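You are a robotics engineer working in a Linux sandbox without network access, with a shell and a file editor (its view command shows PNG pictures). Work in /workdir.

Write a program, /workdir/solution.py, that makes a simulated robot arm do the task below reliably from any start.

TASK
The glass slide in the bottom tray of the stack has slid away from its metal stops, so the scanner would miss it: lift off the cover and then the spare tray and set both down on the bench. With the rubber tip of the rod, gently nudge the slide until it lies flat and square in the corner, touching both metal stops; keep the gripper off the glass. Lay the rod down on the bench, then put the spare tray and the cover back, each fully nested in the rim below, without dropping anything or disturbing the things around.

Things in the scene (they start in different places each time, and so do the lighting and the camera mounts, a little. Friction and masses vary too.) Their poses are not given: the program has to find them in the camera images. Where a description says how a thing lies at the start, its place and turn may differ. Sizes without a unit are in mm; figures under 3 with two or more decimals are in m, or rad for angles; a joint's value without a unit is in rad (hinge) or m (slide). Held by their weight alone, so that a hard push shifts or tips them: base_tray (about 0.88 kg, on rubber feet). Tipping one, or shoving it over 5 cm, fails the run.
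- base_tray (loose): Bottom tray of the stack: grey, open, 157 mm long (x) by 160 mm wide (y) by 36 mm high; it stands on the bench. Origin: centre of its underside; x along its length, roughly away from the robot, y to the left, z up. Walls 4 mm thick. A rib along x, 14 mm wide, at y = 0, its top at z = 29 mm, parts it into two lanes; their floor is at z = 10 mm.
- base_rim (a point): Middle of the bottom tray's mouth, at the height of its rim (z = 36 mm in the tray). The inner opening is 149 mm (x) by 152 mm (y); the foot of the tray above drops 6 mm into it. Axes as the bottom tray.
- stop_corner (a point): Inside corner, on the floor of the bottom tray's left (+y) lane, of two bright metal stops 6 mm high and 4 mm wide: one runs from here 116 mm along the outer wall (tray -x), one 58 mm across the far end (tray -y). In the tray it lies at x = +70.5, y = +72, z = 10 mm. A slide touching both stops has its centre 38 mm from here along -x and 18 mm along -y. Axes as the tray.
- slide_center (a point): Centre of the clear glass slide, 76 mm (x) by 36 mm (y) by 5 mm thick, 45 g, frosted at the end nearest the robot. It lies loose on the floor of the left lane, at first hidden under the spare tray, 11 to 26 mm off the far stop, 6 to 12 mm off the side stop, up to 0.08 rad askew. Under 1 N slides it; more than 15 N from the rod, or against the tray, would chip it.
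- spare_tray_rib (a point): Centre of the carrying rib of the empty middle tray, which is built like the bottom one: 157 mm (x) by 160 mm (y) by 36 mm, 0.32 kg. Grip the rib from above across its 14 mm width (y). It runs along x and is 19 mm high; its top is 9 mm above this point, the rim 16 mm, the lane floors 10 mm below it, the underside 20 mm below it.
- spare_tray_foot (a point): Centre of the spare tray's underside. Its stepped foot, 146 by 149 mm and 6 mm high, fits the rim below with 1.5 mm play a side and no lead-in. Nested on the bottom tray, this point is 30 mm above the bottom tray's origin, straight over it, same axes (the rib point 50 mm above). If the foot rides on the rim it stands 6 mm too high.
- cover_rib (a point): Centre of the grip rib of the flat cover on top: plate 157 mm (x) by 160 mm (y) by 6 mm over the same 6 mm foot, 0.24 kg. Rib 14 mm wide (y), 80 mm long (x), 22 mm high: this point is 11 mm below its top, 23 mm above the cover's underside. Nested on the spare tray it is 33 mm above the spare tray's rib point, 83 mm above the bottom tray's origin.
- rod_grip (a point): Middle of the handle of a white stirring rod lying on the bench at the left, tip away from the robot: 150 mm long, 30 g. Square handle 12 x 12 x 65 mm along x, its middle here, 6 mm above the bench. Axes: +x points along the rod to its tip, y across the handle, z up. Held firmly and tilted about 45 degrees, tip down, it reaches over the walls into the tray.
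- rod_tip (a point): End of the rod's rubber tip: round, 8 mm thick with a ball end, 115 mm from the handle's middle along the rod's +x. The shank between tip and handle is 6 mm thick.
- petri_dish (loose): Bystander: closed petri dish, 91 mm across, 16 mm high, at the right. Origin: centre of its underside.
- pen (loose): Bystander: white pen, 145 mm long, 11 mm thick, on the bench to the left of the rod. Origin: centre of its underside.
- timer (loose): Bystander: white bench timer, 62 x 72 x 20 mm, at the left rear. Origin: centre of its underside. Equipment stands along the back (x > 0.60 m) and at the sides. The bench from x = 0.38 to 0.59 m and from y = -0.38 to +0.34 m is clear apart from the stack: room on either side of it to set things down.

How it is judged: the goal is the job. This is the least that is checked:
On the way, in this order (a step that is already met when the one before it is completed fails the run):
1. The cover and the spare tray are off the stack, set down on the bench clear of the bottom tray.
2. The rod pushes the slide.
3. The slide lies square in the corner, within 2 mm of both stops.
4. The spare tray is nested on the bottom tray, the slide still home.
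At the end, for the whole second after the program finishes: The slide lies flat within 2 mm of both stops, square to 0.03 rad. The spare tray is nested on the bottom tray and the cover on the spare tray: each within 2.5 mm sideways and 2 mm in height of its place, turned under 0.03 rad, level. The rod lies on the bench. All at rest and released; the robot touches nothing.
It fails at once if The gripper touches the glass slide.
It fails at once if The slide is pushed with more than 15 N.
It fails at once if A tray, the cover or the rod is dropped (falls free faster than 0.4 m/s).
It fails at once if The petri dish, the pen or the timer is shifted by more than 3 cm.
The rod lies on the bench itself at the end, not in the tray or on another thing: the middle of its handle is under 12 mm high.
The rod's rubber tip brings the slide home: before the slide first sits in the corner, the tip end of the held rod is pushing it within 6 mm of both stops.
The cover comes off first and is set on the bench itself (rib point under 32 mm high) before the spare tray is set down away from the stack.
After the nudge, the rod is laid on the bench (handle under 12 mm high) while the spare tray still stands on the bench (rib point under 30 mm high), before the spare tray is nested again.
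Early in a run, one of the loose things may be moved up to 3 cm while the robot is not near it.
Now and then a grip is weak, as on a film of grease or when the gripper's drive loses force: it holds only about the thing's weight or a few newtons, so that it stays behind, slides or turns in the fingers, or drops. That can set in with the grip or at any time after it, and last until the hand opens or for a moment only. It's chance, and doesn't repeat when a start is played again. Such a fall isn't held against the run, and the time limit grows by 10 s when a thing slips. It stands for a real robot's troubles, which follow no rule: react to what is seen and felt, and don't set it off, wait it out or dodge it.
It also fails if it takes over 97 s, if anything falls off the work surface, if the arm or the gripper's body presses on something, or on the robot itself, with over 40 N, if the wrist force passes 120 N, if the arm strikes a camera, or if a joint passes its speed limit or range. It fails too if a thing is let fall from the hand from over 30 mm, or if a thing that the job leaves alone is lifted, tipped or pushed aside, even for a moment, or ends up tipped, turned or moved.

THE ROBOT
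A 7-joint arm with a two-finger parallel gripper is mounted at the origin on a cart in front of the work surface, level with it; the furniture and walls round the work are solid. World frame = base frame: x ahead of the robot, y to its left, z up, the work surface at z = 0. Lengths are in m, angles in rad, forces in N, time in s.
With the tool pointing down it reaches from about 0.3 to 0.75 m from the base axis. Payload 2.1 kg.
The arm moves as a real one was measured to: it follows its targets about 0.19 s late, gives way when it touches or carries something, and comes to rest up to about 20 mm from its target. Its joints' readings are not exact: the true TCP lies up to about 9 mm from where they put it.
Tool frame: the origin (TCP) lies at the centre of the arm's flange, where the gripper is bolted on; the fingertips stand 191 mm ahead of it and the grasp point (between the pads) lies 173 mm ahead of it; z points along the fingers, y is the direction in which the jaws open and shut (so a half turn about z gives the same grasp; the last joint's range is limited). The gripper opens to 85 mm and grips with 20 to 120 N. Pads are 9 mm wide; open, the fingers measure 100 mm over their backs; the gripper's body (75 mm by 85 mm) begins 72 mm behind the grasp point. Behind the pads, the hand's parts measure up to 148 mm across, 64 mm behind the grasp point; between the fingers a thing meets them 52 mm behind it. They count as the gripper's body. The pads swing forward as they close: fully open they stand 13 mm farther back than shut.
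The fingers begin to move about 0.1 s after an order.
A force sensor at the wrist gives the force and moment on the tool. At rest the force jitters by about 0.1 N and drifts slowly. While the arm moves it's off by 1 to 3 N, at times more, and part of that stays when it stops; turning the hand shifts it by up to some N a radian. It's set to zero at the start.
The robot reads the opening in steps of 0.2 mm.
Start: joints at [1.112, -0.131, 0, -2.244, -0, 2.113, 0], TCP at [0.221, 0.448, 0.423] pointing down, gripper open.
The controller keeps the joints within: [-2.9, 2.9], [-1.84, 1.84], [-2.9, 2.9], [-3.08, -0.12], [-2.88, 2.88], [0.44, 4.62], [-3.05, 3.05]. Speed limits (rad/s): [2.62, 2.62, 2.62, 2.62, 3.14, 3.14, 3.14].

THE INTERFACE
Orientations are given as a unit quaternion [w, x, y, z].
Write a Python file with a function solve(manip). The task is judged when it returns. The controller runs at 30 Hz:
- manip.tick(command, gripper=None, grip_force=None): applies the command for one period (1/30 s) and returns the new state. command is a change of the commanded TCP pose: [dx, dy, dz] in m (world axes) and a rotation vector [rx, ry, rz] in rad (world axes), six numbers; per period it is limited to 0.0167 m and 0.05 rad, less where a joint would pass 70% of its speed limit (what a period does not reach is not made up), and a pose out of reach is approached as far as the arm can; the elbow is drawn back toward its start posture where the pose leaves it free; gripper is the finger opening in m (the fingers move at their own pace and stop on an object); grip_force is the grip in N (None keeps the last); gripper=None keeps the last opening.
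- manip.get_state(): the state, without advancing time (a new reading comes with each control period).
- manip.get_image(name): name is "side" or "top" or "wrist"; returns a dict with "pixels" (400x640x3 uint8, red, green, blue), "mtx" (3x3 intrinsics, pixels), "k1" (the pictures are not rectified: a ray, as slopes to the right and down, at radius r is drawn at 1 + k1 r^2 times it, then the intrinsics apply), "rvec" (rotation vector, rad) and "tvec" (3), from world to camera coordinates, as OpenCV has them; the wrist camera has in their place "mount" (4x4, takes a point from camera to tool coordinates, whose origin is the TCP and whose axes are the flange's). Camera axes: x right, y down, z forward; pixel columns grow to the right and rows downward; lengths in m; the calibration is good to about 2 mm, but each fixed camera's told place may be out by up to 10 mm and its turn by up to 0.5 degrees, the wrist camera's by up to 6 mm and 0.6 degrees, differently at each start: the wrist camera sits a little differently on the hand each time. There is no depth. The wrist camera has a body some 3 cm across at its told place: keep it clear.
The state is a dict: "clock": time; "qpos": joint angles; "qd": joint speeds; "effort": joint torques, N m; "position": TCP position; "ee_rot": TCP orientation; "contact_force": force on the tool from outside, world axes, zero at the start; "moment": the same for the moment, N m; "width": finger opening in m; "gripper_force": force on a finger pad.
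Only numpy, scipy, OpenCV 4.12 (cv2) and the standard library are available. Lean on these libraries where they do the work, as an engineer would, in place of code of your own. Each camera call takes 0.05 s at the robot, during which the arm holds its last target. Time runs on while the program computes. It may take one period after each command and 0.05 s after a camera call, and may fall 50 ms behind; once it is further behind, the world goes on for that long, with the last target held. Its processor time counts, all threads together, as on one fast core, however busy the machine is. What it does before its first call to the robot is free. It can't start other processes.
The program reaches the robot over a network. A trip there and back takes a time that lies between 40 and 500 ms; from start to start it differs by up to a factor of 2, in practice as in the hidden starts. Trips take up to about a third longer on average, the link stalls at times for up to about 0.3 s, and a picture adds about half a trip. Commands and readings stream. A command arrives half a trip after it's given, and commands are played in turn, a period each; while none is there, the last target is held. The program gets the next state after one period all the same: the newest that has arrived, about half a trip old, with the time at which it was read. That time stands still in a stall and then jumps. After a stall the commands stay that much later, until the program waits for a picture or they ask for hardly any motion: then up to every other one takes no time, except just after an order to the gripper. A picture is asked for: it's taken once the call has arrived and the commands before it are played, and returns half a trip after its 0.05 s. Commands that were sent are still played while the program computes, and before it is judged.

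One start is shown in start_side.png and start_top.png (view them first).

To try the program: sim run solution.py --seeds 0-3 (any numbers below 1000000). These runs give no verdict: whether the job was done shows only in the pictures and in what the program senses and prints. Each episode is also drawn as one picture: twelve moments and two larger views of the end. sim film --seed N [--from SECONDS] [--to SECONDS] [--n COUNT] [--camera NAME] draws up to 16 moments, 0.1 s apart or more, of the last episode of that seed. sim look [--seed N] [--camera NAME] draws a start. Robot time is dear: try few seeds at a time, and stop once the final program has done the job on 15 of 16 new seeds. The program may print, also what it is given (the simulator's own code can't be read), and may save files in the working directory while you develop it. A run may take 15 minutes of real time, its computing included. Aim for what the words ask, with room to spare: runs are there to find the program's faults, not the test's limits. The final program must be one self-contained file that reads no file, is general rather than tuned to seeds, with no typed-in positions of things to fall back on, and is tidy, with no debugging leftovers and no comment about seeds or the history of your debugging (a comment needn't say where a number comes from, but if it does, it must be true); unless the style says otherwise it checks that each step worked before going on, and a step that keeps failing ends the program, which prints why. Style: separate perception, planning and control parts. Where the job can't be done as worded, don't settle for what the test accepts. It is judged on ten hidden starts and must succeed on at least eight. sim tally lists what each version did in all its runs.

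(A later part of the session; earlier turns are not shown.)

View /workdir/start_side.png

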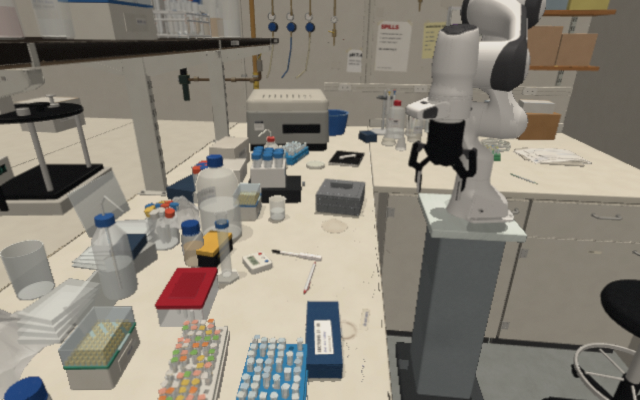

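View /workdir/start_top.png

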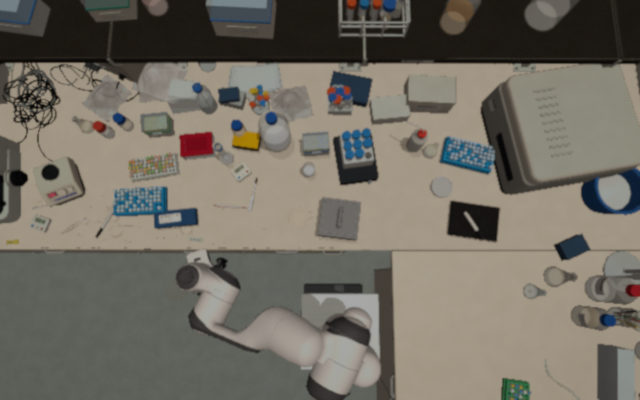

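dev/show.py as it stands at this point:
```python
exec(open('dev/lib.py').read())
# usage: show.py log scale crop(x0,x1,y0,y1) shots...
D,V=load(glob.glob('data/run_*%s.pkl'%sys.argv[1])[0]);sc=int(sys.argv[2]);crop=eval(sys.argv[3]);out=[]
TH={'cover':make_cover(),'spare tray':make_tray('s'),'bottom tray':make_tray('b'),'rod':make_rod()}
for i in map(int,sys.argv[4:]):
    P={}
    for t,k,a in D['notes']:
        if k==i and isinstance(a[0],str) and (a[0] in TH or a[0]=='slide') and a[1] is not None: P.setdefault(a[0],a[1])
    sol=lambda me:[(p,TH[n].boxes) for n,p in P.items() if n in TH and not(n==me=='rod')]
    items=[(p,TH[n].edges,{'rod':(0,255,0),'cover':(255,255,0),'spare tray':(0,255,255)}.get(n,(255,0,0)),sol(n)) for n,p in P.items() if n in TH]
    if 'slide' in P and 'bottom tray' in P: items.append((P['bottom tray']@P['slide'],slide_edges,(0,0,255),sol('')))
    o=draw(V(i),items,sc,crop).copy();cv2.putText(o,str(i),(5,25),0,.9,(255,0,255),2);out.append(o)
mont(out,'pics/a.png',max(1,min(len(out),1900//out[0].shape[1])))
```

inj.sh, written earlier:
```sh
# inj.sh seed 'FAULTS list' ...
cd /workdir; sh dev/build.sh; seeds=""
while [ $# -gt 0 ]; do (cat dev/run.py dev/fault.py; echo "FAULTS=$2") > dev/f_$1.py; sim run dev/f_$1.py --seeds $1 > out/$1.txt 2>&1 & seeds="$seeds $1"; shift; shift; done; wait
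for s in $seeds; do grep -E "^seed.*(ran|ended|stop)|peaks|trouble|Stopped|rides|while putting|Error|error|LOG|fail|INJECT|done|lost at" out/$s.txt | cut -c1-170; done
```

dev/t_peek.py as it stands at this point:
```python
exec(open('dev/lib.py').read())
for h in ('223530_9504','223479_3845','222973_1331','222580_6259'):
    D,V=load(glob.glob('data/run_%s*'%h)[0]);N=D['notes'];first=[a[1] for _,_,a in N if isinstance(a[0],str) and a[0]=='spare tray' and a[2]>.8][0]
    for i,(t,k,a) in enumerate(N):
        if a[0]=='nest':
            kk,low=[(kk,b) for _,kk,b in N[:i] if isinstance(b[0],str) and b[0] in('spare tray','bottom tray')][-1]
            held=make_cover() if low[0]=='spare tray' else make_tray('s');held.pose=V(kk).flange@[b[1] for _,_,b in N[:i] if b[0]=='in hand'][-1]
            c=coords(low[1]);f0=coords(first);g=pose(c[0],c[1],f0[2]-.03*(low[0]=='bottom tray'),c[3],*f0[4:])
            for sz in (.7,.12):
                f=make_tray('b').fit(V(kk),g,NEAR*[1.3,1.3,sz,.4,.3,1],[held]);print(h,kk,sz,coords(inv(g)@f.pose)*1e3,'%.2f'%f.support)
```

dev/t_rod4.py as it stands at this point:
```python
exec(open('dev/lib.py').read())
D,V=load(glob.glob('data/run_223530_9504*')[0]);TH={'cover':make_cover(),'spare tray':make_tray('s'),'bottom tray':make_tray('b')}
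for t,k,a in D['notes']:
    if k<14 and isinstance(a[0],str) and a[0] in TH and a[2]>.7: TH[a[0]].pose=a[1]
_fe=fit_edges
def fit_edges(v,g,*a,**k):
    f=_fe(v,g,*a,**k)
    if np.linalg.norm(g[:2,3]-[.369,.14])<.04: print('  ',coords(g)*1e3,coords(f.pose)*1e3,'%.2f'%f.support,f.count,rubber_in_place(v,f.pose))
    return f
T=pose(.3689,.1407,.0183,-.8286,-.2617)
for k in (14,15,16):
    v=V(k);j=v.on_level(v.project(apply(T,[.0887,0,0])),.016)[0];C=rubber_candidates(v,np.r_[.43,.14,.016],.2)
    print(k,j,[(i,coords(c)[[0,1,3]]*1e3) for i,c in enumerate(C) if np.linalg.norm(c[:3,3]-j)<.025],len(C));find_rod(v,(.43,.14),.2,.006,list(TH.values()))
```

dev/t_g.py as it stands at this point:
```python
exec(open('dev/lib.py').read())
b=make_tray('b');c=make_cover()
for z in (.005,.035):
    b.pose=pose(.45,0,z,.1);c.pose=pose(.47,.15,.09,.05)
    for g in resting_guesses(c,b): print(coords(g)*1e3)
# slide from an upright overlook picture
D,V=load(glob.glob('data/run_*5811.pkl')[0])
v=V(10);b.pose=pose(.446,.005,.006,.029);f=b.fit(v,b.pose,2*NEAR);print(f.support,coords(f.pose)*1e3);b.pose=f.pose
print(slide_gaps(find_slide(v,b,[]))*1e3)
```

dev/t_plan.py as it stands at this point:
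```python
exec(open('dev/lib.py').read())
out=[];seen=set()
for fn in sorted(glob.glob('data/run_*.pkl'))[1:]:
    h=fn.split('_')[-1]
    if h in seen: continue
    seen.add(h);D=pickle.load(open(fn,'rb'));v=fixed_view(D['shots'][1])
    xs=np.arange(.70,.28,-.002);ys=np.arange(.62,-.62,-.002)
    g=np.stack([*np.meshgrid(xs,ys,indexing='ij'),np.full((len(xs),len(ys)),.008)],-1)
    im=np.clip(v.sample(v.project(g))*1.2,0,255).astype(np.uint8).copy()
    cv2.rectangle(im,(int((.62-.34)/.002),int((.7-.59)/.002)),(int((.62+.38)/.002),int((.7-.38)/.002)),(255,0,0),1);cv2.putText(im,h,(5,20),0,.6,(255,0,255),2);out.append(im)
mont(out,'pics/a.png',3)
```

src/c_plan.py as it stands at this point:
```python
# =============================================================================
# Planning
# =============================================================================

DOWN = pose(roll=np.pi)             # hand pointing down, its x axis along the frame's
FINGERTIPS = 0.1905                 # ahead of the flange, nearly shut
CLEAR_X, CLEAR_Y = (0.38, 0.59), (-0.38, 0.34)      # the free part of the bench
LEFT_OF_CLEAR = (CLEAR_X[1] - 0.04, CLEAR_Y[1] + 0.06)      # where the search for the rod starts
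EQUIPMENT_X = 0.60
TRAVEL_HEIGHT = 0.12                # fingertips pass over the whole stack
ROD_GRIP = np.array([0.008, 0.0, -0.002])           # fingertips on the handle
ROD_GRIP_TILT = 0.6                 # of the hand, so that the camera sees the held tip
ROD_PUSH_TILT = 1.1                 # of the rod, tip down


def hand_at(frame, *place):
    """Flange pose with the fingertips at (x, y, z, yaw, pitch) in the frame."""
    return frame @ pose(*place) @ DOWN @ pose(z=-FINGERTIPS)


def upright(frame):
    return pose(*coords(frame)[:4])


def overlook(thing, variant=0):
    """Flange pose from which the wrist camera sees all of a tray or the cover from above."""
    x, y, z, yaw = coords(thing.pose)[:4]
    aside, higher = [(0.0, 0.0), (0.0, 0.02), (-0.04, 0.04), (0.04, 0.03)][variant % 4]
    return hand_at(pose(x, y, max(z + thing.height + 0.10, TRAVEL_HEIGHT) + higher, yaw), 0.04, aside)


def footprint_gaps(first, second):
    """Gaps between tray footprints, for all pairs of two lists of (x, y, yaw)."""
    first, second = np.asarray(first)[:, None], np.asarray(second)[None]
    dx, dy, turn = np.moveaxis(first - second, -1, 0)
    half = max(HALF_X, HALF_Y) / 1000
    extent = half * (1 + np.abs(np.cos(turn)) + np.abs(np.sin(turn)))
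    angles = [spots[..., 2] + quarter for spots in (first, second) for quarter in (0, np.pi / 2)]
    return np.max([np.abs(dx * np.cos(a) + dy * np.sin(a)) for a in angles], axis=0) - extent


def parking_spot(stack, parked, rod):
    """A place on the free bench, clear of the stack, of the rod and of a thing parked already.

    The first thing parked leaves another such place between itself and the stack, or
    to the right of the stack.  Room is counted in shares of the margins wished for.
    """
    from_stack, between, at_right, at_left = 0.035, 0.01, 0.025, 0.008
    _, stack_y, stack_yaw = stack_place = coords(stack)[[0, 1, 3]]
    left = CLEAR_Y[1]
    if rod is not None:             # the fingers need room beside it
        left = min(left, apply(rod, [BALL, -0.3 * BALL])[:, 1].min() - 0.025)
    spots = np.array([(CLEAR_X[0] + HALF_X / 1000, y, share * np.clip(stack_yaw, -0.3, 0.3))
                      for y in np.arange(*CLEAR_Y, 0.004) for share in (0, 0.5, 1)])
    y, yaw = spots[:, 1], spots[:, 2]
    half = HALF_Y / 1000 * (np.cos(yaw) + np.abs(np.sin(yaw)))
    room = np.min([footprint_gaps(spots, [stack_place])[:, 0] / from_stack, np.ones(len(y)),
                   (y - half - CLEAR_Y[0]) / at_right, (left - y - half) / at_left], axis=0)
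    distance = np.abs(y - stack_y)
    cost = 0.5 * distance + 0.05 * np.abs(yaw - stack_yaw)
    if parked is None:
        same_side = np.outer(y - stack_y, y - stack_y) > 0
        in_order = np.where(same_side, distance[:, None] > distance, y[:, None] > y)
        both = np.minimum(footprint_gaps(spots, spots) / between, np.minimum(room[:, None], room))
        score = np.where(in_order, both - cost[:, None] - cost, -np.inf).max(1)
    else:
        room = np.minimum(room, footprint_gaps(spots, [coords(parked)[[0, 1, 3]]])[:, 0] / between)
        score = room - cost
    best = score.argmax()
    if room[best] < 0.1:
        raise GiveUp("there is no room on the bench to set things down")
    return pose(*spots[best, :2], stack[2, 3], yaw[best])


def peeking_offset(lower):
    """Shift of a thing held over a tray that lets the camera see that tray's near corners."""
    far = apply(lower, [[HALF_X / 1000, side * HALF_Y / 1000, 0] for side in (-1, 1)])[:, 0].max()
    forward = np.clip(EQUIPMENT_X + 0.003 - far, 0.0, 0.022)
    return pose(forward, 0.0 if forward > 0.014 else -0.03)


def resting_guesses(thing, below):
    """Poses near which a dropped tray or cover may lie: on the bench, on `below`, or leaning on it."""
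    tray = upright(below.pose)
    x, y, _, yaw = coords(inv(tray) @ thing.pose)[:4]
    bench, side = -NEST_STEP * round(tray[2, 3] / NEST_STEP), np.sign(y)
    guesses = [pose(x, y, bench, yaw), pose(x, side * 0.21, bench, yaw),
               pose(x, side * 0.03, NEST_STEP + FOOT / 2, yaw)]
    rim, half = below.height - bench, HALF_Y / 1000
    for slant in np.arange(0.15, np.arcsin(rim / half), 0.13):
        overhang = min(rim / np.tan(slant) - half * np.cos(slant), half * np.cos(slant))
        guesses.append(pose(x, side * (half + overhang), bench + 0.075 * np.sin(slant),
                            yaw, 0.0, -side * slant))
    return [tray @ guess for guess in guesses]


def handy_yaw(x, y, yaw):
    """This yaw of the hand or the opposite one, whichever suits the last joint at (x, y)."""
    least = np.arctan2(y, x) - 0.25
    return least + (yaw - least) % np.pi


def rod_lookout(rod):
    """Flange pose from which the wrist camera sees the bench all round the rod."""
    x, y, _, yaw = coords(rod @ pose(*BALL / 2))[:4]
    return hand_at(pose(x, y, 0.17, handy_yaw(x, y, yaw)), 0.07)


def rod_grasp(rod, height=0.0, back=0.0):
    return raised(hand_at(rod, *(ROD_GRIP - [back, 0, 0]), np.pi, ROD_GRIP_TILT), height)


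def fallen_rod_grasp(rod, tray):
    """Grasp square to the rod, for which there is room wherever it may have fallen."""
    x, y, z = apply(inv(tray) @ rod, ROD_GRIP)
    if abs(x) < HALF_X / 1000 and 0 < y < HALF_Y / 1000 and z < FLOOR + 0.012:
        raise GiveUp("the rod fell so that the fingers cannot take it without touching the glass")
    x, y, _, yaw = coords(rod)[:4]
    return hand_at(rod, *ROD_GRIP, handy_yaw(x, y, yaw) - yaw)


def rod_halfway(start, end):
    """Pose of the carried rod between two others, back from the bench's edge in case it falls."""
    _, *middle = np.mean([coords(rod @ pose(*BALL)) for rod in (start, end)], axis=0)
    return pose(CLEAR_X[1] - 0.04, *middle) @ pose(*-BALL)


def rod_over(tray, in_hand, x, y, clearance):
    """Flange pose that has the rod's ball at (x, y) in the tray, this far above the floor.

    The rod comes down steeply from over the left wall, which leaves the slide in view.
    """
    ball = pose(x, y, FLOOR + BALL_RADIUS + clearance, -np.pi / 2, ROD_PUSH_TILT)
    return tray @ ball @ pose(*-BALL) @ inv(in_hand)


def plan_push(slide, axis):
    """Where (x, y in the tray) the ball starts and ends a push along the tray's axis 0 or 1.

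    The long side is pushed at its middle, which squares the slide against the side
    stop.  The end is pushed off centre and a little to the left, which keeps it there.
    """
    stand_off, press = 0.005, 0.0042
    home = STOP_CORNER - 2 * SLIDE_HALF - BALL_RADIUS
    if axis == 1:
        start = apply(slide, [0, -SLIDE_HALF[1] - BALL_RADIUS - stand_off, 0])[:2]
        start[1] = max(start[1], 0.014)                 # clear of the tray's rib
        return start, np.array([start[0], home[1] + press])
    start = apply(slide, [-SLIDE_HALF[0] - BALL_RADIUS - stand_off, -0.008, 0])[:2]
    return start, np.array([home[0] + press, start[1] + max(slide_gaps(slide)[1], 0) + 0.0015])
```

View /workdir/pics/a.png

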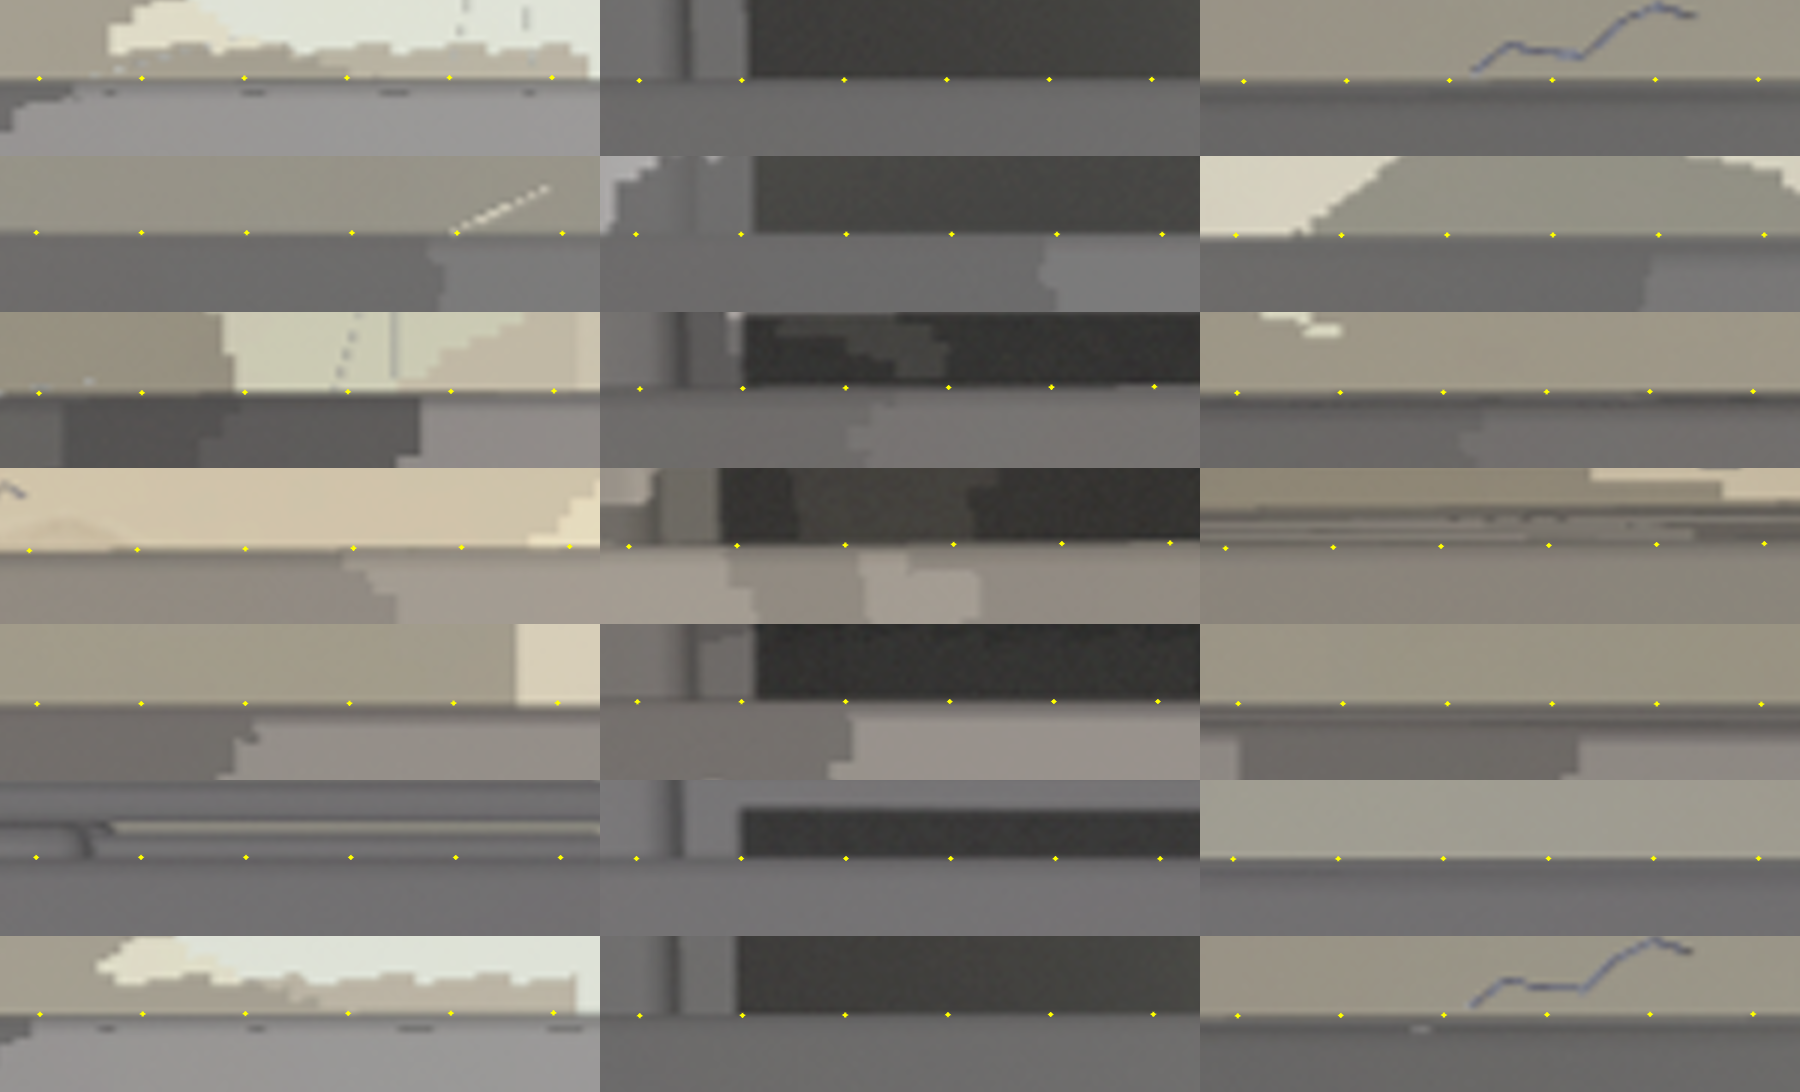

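```bash
cd /workdir && python3 - <<'E'
s=open('dev/t_peek.py').read()
s=s.replace("for sz in (.7,.12):","for sz in (1,0):").replace("f=make_tray('b').fit(V(kk),g,NEAR*[1.3,1.3,sz,.4,.3,1],[held])","v=V(kk)\n                if not sz: v.hide(apply(g,[(x,y,z) for x in (.02,.1) for y in (-.1,.1) for z in (0,.04)]))\n                f=make_tray('b').fit(v,g,NEAR*[1.3,1.3,.12,.4,.3,1],[held])").replace("'%.2f'%f.support","'%.2f'%f.support,f.count")
open('dev/t_peek.py','w').write(s)
E
python3 dev/t_peek.py; python3 dev/show.py 223530_9504 4 360,480,80,340 21 25 29; grep -E "settle" out/28.txt | tail -5 | cut -c1-150
```

```text
223530_9504 21 1 [ 0.01  0.06  0.   -0.06 -0.25 -0.  ] 0.98 50
223530_9504 21 0 [ 0.01  0.02  0.   -0.63 -0.02 -0.  ] 0.98 33
223530_9504 25 1 [-0.01  0.42  0.13  0.05  0.14 -1.17] 0.96 84
223530_9504 25 0 [-0.02  0.42  0.07 -0.31  0.33 -0.65] 0.96 53
223530_9504 29 1 [ 0.01  0.45  0.13  0.05 -0.08 -1.18] 0.95 84
223530_9504 29 0 [ 0.01  0.43  0.07 -0.59  0.19 -0.63] 0.95 53
223479_3845 18 1 [-0.    0.01  0.    0.04 -1.1  -0.05] 0.97 50
223479_3845 18 0 [ 0.01 -0.13 -0.   -1.96 -0.3  -0.01] 0.98 33
223479_3845 22 1 [-0.    0.03  0.07 -0.04  0.17 -0.64] 0.94 86
223479_3845 22 0 [-0.    0.02  0.05 -0.42  0.27 -0.4 ] 0.95 53
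222973_1331 19 1 [ 0.02  0.03 -0.25  0.07 -1.12  0.17] 0.96 50
222973_1331 19 0 [ 0.02  0.03 -0.25  0.07 -1.12  0.17] 0.96 50
222973_1331 23 1 [ 0.02  0.02 -0.18  0.02 -0.5   0.03] 0.97 48
222973_1331 23 0 [ 0.02  0.02 -0.18  0.02 -0.5   0.03] 0.97 48
222580_6259 22 1 [-0.01  0.   -0.06 -0.03 -0.75 -0.  ] 0.87 44
222580_6259 22 0 [-0.01  0.   -0.06 -0.03 -0.75 -0.  ] 0.87 44
222580_6259 28 1 [ 0.   -0.01  0.01 -0.07 -0.57 -0.27] 0.93 48
222580_6259 28 0 [ 0.   -0.01  0.01 -0.07 -0.57 -0.27] 0.93 48
    59.9 #21 settle [ 0.41 -0.07  0.84  1.3   0.41 -0.3 ] [-0.07 -0.1   0.34  1.32  0.33 -0.41] 0.233 trim [ 0.41 -0.96 -0.43 -0.8   2.09 -1.36]
    64.0 #23 settle [ 0.88  1.39  0.07 -0.24  2.44 -0.58] [ 0.88  1.39  0.07 -0.24  2.44 -0.58] 0.0 trim [ 0.34 -0.3  -0.25  0.27  1.88 -0.63]
    68.5 #25 settle [ 0.69  0.99  1.05  1.06 -0.1   1.52] [-0.42  0.07 -0.12  0.15  0.43  1.28] 0.633 trim [ 0.14 -0.36 -0.39  0.52  2.8  -1.34]
    72.2 #27 settle [ 1.02  0.59  1.45  1.25  1.75 -0.22] [ 1.02  0.59  1.45  1.25  1.75 -0.22] 0.0 trim [-0.35 -0.04 -0.71  0.89  0.94  0.04]
    75.6 #29 settle [ 0.43 -1.56  1.15  0.14 -0.94 -2.64] [-0.26 -0.12 -0.35 -0.21  1.07  0.98] 0.5 trim [-0.   -0.28 -0.01  0.33  2.85 -0.86]
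```

View /workdir/pics/a.png

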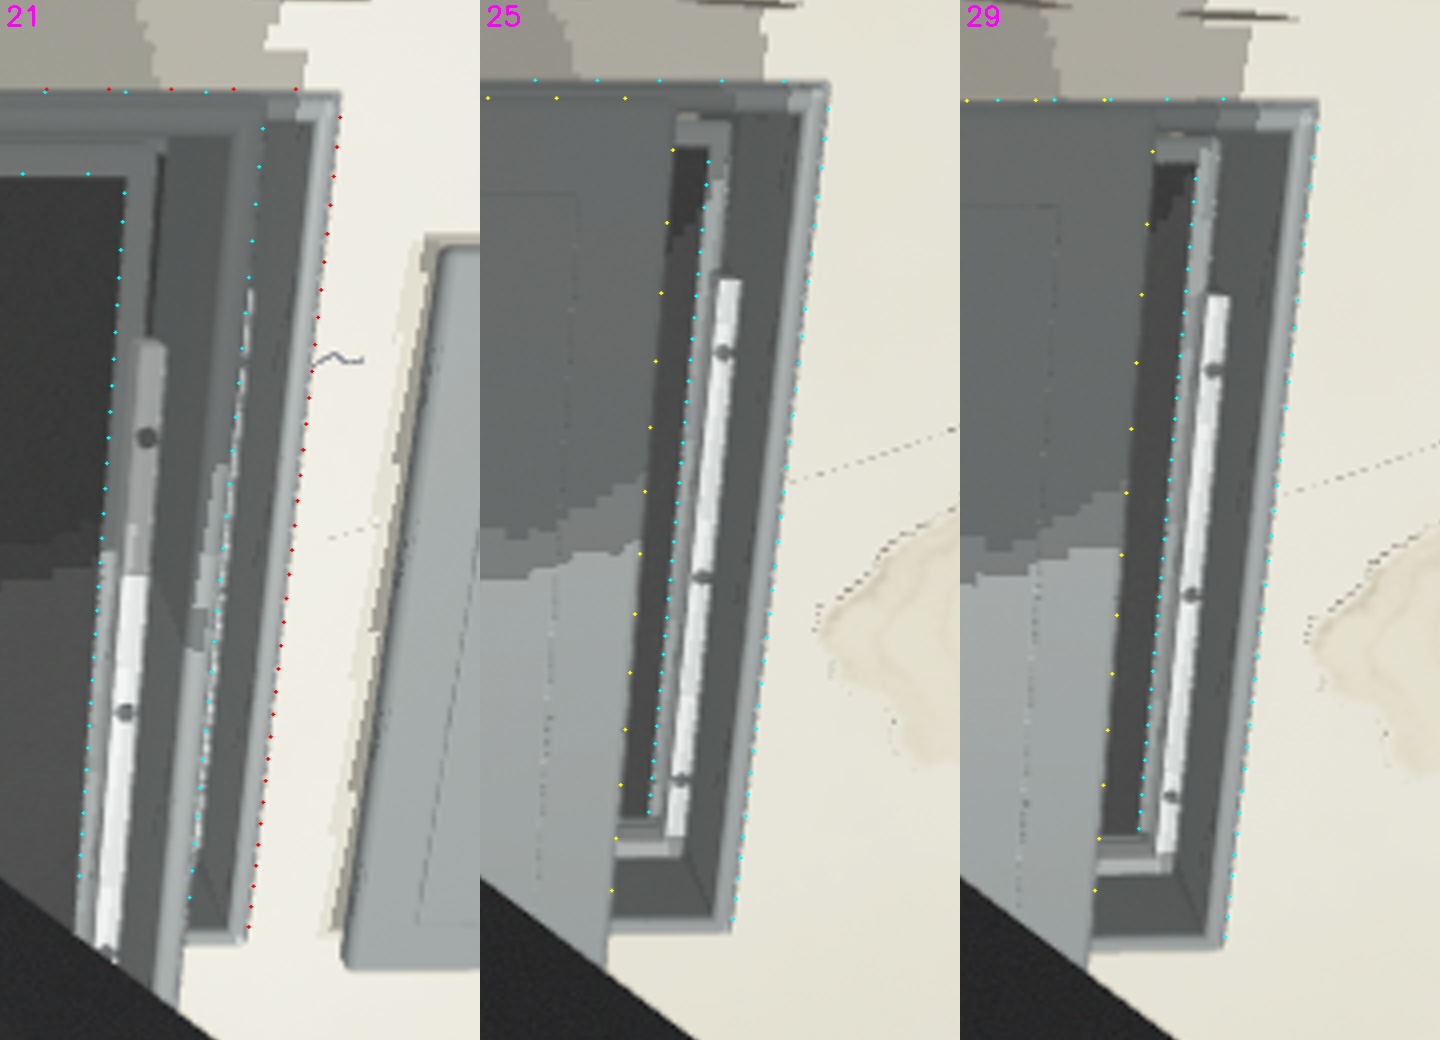

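```bash
cd /workdir && cat > dev/t_lip.py <<'E'
exec(open('dev/lib.py').read())
rows=[]
for fn in sorted(glob.glob('data/run_*.pkl'))[2:]:
    D,V=load(fn);P={}
    for t,k,a in D['notes']:
        if isinstance(a[0],str) and a[0]=='spare tray' and a[2]>.88 and a[3]>110 and tilt(a[1])<.05: P[k]=a[1]
    for k,p in P.items():
        v=V(k);eye=apply(inv(p),v.eye);E=tray_edges(eye);E=E[(E[:,0]<-.075)&(E[:,3]<-.075)&(np.abs(E[:,1])<.06)]
        ends=v.project(apply(p,E[:,:6].reshape(-1,2,3)));n,o,w=edge_candidates(v,ends,E[:,6],5,2)
        m=E[:,:6].reshape(-1,2,3).mean(1);d=((v.project(apply(p,m+[.001,0,0]))-v.project(apply(p,m)))*n).sum(1)
        rows.append((eye[0]*1e3,eye[2]*1e3,np.median(o[:,0]/d),p[2,3]*1e3,D['shots'][k]['state']['width']*1e3))
r=np.array(rows)
for name,sel in (('held',r[:,4]<15),('rest bench',(r[:,4]>15)&(r[:,4]<45)&(r[:,3]<15)),('rest nest',(r[:,4]>15)&(r[:,4]<45)&(r[:,3]>15)),('over',r[:,4]>45)):
    print(name,sel.sum(),r[sel,:2].mean(0),np.percentile(r[sel,2],[10,30,50,70,90]))
E
python3 dev/t_lip.py
```

```text
held 62 [-80.23 186.52] [-1.97 -0.18 -0.03  0.04  0.18]
rest bench 22 [-79.12 186.31] [-0.09 -0.06 -0.03  0.09  0.2 ]
rest nest 19 [-80.29 186.5 ] [-0.97 -0.24 -0.2  -0.13 -0.04]
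over 48 [-36.6  314.79] [-0.25 -0.14 -0.1  -0.07 -0.04]
```

```bash
cd /workdir && python3 - <<'E'
p='/workdir/src/c_plan.py';s=open(p).read()
s=s.replace('''    """Shift of a thing held over a tray that lets the camera see that tray's near corners."""''','''    """Shift of a thing held over a tray that lets the camera see that tray's near corners.

    Close to the equipment at the back, most of the shift goes sideways instead.
    """''').replace("far, 0.0, 0.022)","far, 0.01, 0.022)")
open(p,'w').write(s)
E
sh dev/inj.sh 28 "[('use_rod','rod',lambda j:j.slide_home and off(j)>.11,True,.014,.2)];EQUIPMENT_X=.4" 29 "[('use_rod','rod',lambda j:off(j)<.3,True,.0125,.6),('put_back','spare tray',lambda j:off(j)<.13,True,.016,.2)];EQUIPMENT_X=.4" 30 "[('use_rod','rod',lambda j:off(j)<.17,True,.014,.2)];EQUIPMENT_X=.4"; for s in 28 29 30; do grep -E "nest |resting" out/$s.txt | tail -6| cut -c1-120; done
```

```text
seed 28: ran (48.76 s, 3.21 s of it while the program computed)
  peaks (forces smoothed over 0.04 s; joint_speed as a share of its limit): {'wrist_N': 7.04, 'joint_speed': 0.57}
      0.4 s  done: find the stack
      7.5 s  done: set the cover aside
     11.0 s  trouble while trying to set the spare tray aside: the grip is weak
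    11.5 #5 lost at [447.1 -10.4  42.6  72.8  -8.7  -7.2]
     17.9 s  done: set the spare tray aside
    38.0 #14 INJECT use_rod rod 0.114
     38.5 s  trouble while trying to nudge the slide home and lay the rod down: the grip is weak
     38.5 s  while putting it down: it slipped out of the fingers
    38.5 #14 lost at [  447.1   178.7   157.6 -1113.6   836.4     0.5]
     39.9 s  trouble while trying to nudge the slide home and lay the rod down: the rod is not in sight
     41.9 s  trouble while trying to nudge the slide home and lay the rod down: the rod is not in sight
     44.7 s  trouble while trying to nudge the slide home and lay the rod down: the rod is not in sight
     46.8 s  trouble while trying to nudge the slide home and lay the rod down: the rod is not in sight
    Stopped: could not nudge the slide home and lay the rod down in 5 tries: the rod is not in sight
    LOG /workdir/data/run_223895_9504.pkl
seed 29: ran (93.23 s, 1.48 s of it while the program computed)
  peaks (forces smoothed over 0.04 s; joint_speed as a share of its limit): {'wrist_N': 7.3, 'joint_speed': 0.59}
      0.6 s  done: find the stack
      8.3 s  done: set the cover aside
     15.6 s  done: set the spare tray aside
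    24.2 #10 INJECT use_rod rod 0.295
     25.0 s  trouble while trying to nudge the slide home and lay the rod down: the grip is weak
     25.1 s  while putting it down: it slipped out of the fingers
    25.1 #10 lost at [  445.2    53.9   167.6 -1355.3  1048.5     9.6]
     59.7 s  done: nudge the slide home and lay the rod down
    67.0 #21 INJECT put_back spare tray 0.128
     67.4 s  trouble while trying to nest the spare tray: the grip is weak
     67.5 s  while putting it down: it slipped out of the fingers
    67.5 #21 lost at [502.  -81.5  58.3 131.  -19.5 -18.1]
     76.8 s  the spare tray rides on the rim; lifting it to try again
     81.4 s  done: nest the spare tray
     91.0 s  done: nest the cover
    LOG /workdir/data/run_223965_4176.pkl
seed 30: ran (83.13 s, 1.05 s of it while the program computed)
  peaks (forces smoothed over 0.04 s; joint_speed as a share of its limit): {'wrist_N': 9.01, 'joint_speed': 0.6}
      0.5 s  done: find the stack
      7.8 s  done: set the cover aside
     14.2 s  done: set the spare tray aside
    22.8 #9 INJECT use_rod rod 0.166
     23.2 s  trouble while trying to nudge the slide home and lay the rod down: the grip is weak
     23.3 s  while putting it down: it slipped out of the fingers
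    23.3 #9 lost at [  405.6    80.2   170.6 -1484.8  1077.2    11.2]
     57.7 s  done: nudge the slide home and lay the rod down
     68.2 s  the spare tray rides on the rim; lifting it to try again
     72.5 s  done: nest the spare tray
     81.0 s  done: nest the cover
    LOG /workdir/data/run_223951_540.pkl
    7.5 #4 resting [ 2.67 -0.12 -1.    1.31 -3.95  0.8 ]
    17.9 #8 resting [  3.2   -0.91  -0.88   0.37   2.96 -11.18]
    80.8 #25 nest -0.216 [-0.03 -0.29 -0.01]
    81.4 #26 resting [-0.09  0.64 -0.18  0.93  0.93 -1.79]
     81.4 s  done: nest the spare tray
    90.4 #29 nest 1.398 [ 0.04  0.34 -0.  ]
    91.0 #30 resting [-0.11 -0.42 -0.07 -0.29 -3.62 -0.27]
     91.0 s  done: nest the cover
    72.0 #21 nest -0.479 [ 0.28 -0.06  0.01]
    72.5 #22 resting [ 0.2   0.03 -0.43 -0.26  0.55  0.22]
     72.5 s  done: nest the spare tray
    80.5 #25 nest -0.511 [0.14 0.15 0.01]
    81.0 #26 resting [ 1.27 -0.04 -0.55 -0.83  3.35 -0.01]
     81.0 s  done: nest the cover
```

```bash
cd /workdir && sed -n '/INJECT/,$p' out/28.txt | grep -v settle | cut -c1-150; sed -n '/INJECT put/,$p' out/29.txt | cut -c1-150; sed -n '/done: nudge/,$p' out/30.txt | cut -c1-150; python3 dev/show.py 223895_9504 1 0,640,0,400 15 16 17 18; cp pics/a.png pics/b.png;  python3 dev/show.py 223951_540 3 100,560,50,340 20 21
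```

```text
    38.0 #14 INJECT use_rod rod 0.114
     38.5 s  trouble while trying to nudge the slide home and lay the rod down: the grip is weak
     38.5 s  while putting it down: it slipped out of the fingers
    38.5 #14 lost at [  447.1   178.7   157.6 -1113.6   836.4     0.5]
    39.9 #15 rod [ 406.5  -49.3   37.4 1842.8 -299.7  -20.3] 0.503 18
     39.9 s  trouble while trying to nudge the slide home and lay the rod down: the rod is not in sight
    41.9 #16 rod None 0.0 0
     41.9 s  trouble while trying to nudge the slide home and lay the rod down: the rod is not in sight
    44.7 #17 rod [ 537.8   18.3   35.4 2977.9 -596.5   26.4] 0.463 36
     44.7 s  trouble while trying to nudge the slide home and lay the rod down: the rod is not in sight
    46.8 #18 rod [ 504.5   54.6   48.7 2947.8   -1.    -0. ] 0.537 15
     46.8 s  trouble while trying to nudge the slide home and lay the rod down: the rod is not in sight
    Stopped: could not nudge the slide home and lay the rod down in 5 tries: the rod is not in sight
    LOG /workdir/data/run_223895_9504.pkl
seed 28 drawn, picture: /workdir/pics/film_27_28.png
1 run
    67.0 #21 INJECT put_back spare tray 0.128
     67.4 s  trouble while trying to nest the spare tray: the grip is weak
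     67.5 s  while putting it down: it slipped out of the fingers
    67.5 #21 lost at [502.  -81.5  58.3 131.  -19.5 -18.1]
    69.2 #22 spare tray [499.9 -98.7  41.8 169.3  -9.6  -9.8] 0.914 260
    71.4 #22 settle [ 2.9  -0.77  4.09 -2.19 -0.75  1.1 ] [ 0.45 -0.7   1.76 -2.09 -0.42  0.24] 0.592 trim [ 0.72  0.04 -0.62 -0.37  3.14  0.36]
    72.0 #22 grip 9.664 80.623 [-1.04 -0.08 -0.05 -0.27  0.63 -1.36]
    72.8 #23 spare tray [503.  -98.9  63.9 188.1  -7.9 -13.1] 0.907 164
    72.8 #23 in hand [   0.5    0.3  204.4  -17.7   -2.3 3137.5] change [ 1.6  -0.27  0.12 19.07  1.61 -3.94]
    73.7 #24 spare tray [497.3 -63.8  51.7 129.7  -7.6 -10.7] 0.901 164
    73.7 #24 in hand [   0.5    0.3  204.5  -17.9   -2.1 3136.1] change [ 0.02 -0.   -0.08  0.16 -0.2  -1.35]
    73.7 #24 bottom tray [481.9 -38.3   6.1 133.2  -8.8 -10.3] 0.973 65
    75.7 #24 settle [ 0.56 -0.59  0.23 -0.05  0.68 -1.82] [ 0.43  0.08 -0.01  0.26 -0.27 -0.5 ] 1.133 trim [ 0.42 -0.24 -0.66 -0.93  2.73 -0.34]
    76.8 #24 press [-1.9   0.3  -7.19  1.87  6.98 -0.26] [-0.82  0.05  5.53]
    76.8 #24 nest 4.173 [-0.31  0.29 -0.09]
     76.8 s  the spare tray rides on the rim; lifting it to try again
    78.2 #25 spare tray [496.3 -68.   53.8 132.6  -8.  -10.8] 0.897 164
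    78.2 #25 in hand [   0.5    0.3  204.5  -18.4   -2.5 3135.4] change [-0.06  0.03  0.04  0.56  0.45 -0.77]
    78.2 #25 bottom tray [481.7 -38.2   5.9 133.2  -9.  -10.6] 0.983 65
    79.7 #25 settle [ 0.57 -1.66  0.83 -0.51  0.82 -2.3 ] [-0.15 -0.34 -0.11 -0.25 -0.01  0.1 ] 0.45 trim [ 0.2  -0.37 -0.27 -1.05  2.72 -1.06]
    80.8 #25 press [ 0.36  0.12 -2.78  0.15 -2.38  0.17] [ 0.91 -0.09  1.59]
    80.8 #25 nest -0.216 [-0.03 -0.29 -0.01]
    81.4 #26 spare tray [481.3 -37.3  35.7 134.1  -8.1 -12.4] 0.943 188
    81.4 #26 resting [-0.09  0.64 -0.18  0.93  0.93 -1.79]
     81.4 s  done: nest the spare tray
    83.0 #27 cover [464.4 156.2   5.4 131.1 -13.1  -3.9] 0.923 62
    84.3 #27 settle [ 0.77  0.86  0.3  -0.99  1.61 -0.2 ] [ 0.77  0.86  0.3  -0.99  1.61 -0.2 ] 0.0 trim [ 0.21 -0.17 -0.11  0.09  2.03 -1.  ]
    84.8 #27 grip 9.664 80.627 [-0.62 -0.46 -1.22  0.23  0.99  1.  ]
    86.0 #28 cover [464.6 156.3  93.8 136.7 -12.6  -4.8] 0.973 36
    86.0 #28 in hand [   -1.2     0.4   209.     -7.4    -2.2 -3141.3] change [-0.43 -0.06 -0.28  6.38  1.29 -0.1 ]
    87.5 #29 cover [494.7 -66.3  83.1 135.   -6.   -9. ] 0.921 36
    87.5 #29 in hand [   -1.1     0.5   209.     -7.1    -2.4 -3141.4] change [ 0.04 -0.03  0.02 -0.23  0.16 -0.07]
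    87.5 #29 spare tray [480.1 -38.9  36.2 133.   -8.9 -11.7] 0.94 100
    89.4 #29 settle [ 1.14  0.24  1.54 -0.51  0.26  1.44] [-0.34  0.17 -0.09 -0.39  0.41  1.36] 0.9 trim [ 0.39 -0.41  0.74 -0.96  1.5  -2.33]
    90.4 #29 press [-0.42  0.51 -4.41  0.4   2.21  1.59] [-1.08 -0.3   6.9 ]
    90.4 #29 nest 1.398 [ 0.04  0.34 -0.  ]
    91.0 #30 cover [479.8 -39.   66.1 132.8 -12.5 -11.9] 0.975 38
    91.0 #30 resting [-0.11 -0.42 -0.07 -0.29 -3.62 -0.27]
     91.0 s  done: nest the cover
    LOG /workdir/data/run_223965_4176.pkl
seed 29 drawn, picture: /workdir/pics/film_28_29.png
1 run
     57.7 s  done: nudge the slide home and lay the rod down
    61.5 #18 spare tray [ 461.2 -199.6    6.3   53.9    1.6  -17.7] 0.921 260
    62.8 #18 settle [-0.64 -0.3   0.07  1.74  4.38  0.6 ] [-0.64 -0.3   0.07  1.74  4.38  0.6 ] 0.0 trim [ 0.82 -0.19  0.26 -1.14 -1.65 -0.24]
    63.3 #18 grip 9.362 82.051 [-1.27  0.06 -0.7   0.32  2.46 -1.71]
    64.3 #19 spare tray [ 464.8 -200.2   64.8   54.7   -3.8  -17.8] 0.934 164
    64.3 #19 in hand [   -0.4     0.    206.2     1.3    -1.4 -3141.1] change [ 0.87 -0.18 -1.04  0.35 -1.08  0.02]
    65.7 #20 spare tray [450.1 -23.3  53.1  50.6  -8.2 -13.4] 0.885 162
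    65.7 #20 in hand [   -0.1     0.1   206.4     1.2     0.1 -3141.5] change [ 0.28 -0.09 -0.11  0.12 -1.53 -0.34]
    65.7 #20 bottom tray [436.2   3.5   6.1  55.3  -3.4 -12.5] 0.879 67
    67.2 #20 settle [ 0.03 -0.94  0.83  0.48  1.59 -3.43] [-0.47 -0.01 -0.08  0.62 -0.3  -1.27] 0.633 trim [ 0.35 -0.16 -0.02 -0.45  1.81 -0.02]
    68.2 #20 press [-0.32  0.07 -5.17  1.4   2.2  -0.82] [-1.44  0.12  5.55]
    68.2 #20 nest 2.169 [0.05 0.64 0.01]
     68.2 s  the spare tray rides on the rim; lifting it to try again
    69.7 #21 spare tray [450.6 -26.   52.8  61.4   1.9 -11.8] 0.866 162
    69.7 #21 in hand [   -0.      0.1   206.3     2.1    -1.5 -3141.2] change [ 0.1   0.03  0.11 -0.95  1.68  0.23]
    69.7 #21 bottom tray [436.3   3.7   5.8  54.1  -3.7 -12.8] 0.86 67
    71.1 #21 settle [ 1.14 -1.12  0.13 -0.08  2.5   1.13] [-0.13  0.34 -0.27  0.29  0.32  3.17] 0.6 trim [ 0.34 -0.57 -0.04 -0.34  1.69 -1.39]
    72.0 #21 press [-0.06 -0.2  -2.52  0.12  0.79 -0.82] [0.24 1.25 3.92]
    72.0 #21 nest -0.479 [ 0.28 -0.06  0.01]
    72.5 #22 spare tray [436.3   4.1  35.4  53.9  -3.1 -12.6] 0.964 186
    72.5 #22 resting [ 0.2   0.03 -0.43 -0.26  0.55  0.22]
     72.5 s  done: nest the spare tray
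    74.0 #23 cover [457.3 199.6   5.8  29.2  -9.6  -2. ] 0.854 62
    75.2 #23 settle [ 0.71  1.34  0.2  -0.54  2.29 -0.3 ] [ 0.71  1.34  0.2  -0.54  2.29 -0.3 ] 0.0 trim [ 0.3  -0.28  0.05  0.48  1.57 -1.09]
    75.7 #23 grip 9.664 80.76 [-0.66 -0.85 -1.42  0.36  1.32 -0.58]
    76.9 #24 cover [458.3 200.1  94.3  29.2  -9.4  -2.3] 0.858 40
    76.9 #24 in hand [   -1.      0.5   209.4    -0.4    -4.3 -3141. ] change [-0.18  0.3  -0.48  0.98  2.96  0.17]
    78.2 #25 cover [447.9 -25.7  83.3  54.3  -4.6 -11.2] 0.923 40
    78.2 #25 in hand [   -0.8     0.6   209.4    -0.     -4.4 -3140.7] change [ 0.17 -0.09  0.01 -0.39  0.11  0.31]
    78.2 #25 spare tray [435.3   2.2  36.2  52.4  -4.3 -14.4] 0.884 100
    79.5 #25 settle [ 0.94  0.11  0.86 -1.98  0.22  2.83] [ 0.13 -0.29 -0.1   0.06  0.12 -0.82] 0.342 trim [ 0.49 -0.26 -0.38 -0.94  2.76 -1.81]
    80.5 #25 press [-0.79  0.28 -2.49  0.08  2.52  1.25] [-0.49  0.32  2.16]
    80.5 #25 nest -0.511 [0.14 0.15 0.01]
    81.0 #26 cover [436.4   2.6  65.7  51.6  -0.9 -14.4] 0.888 39
    81.0 #26 resting [ 1.27 -0.04 -0.55 -0.83  3.35 -0.01]
     81.0 s  done: nest the cover
    LOG /workdir/data/run_223951_540.pkl
seed 30 drawn, picture: /workdir/pics/film_29_30.png
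1 run
```

View /workdir/pics/b.png

View /workdir/pics/a.png

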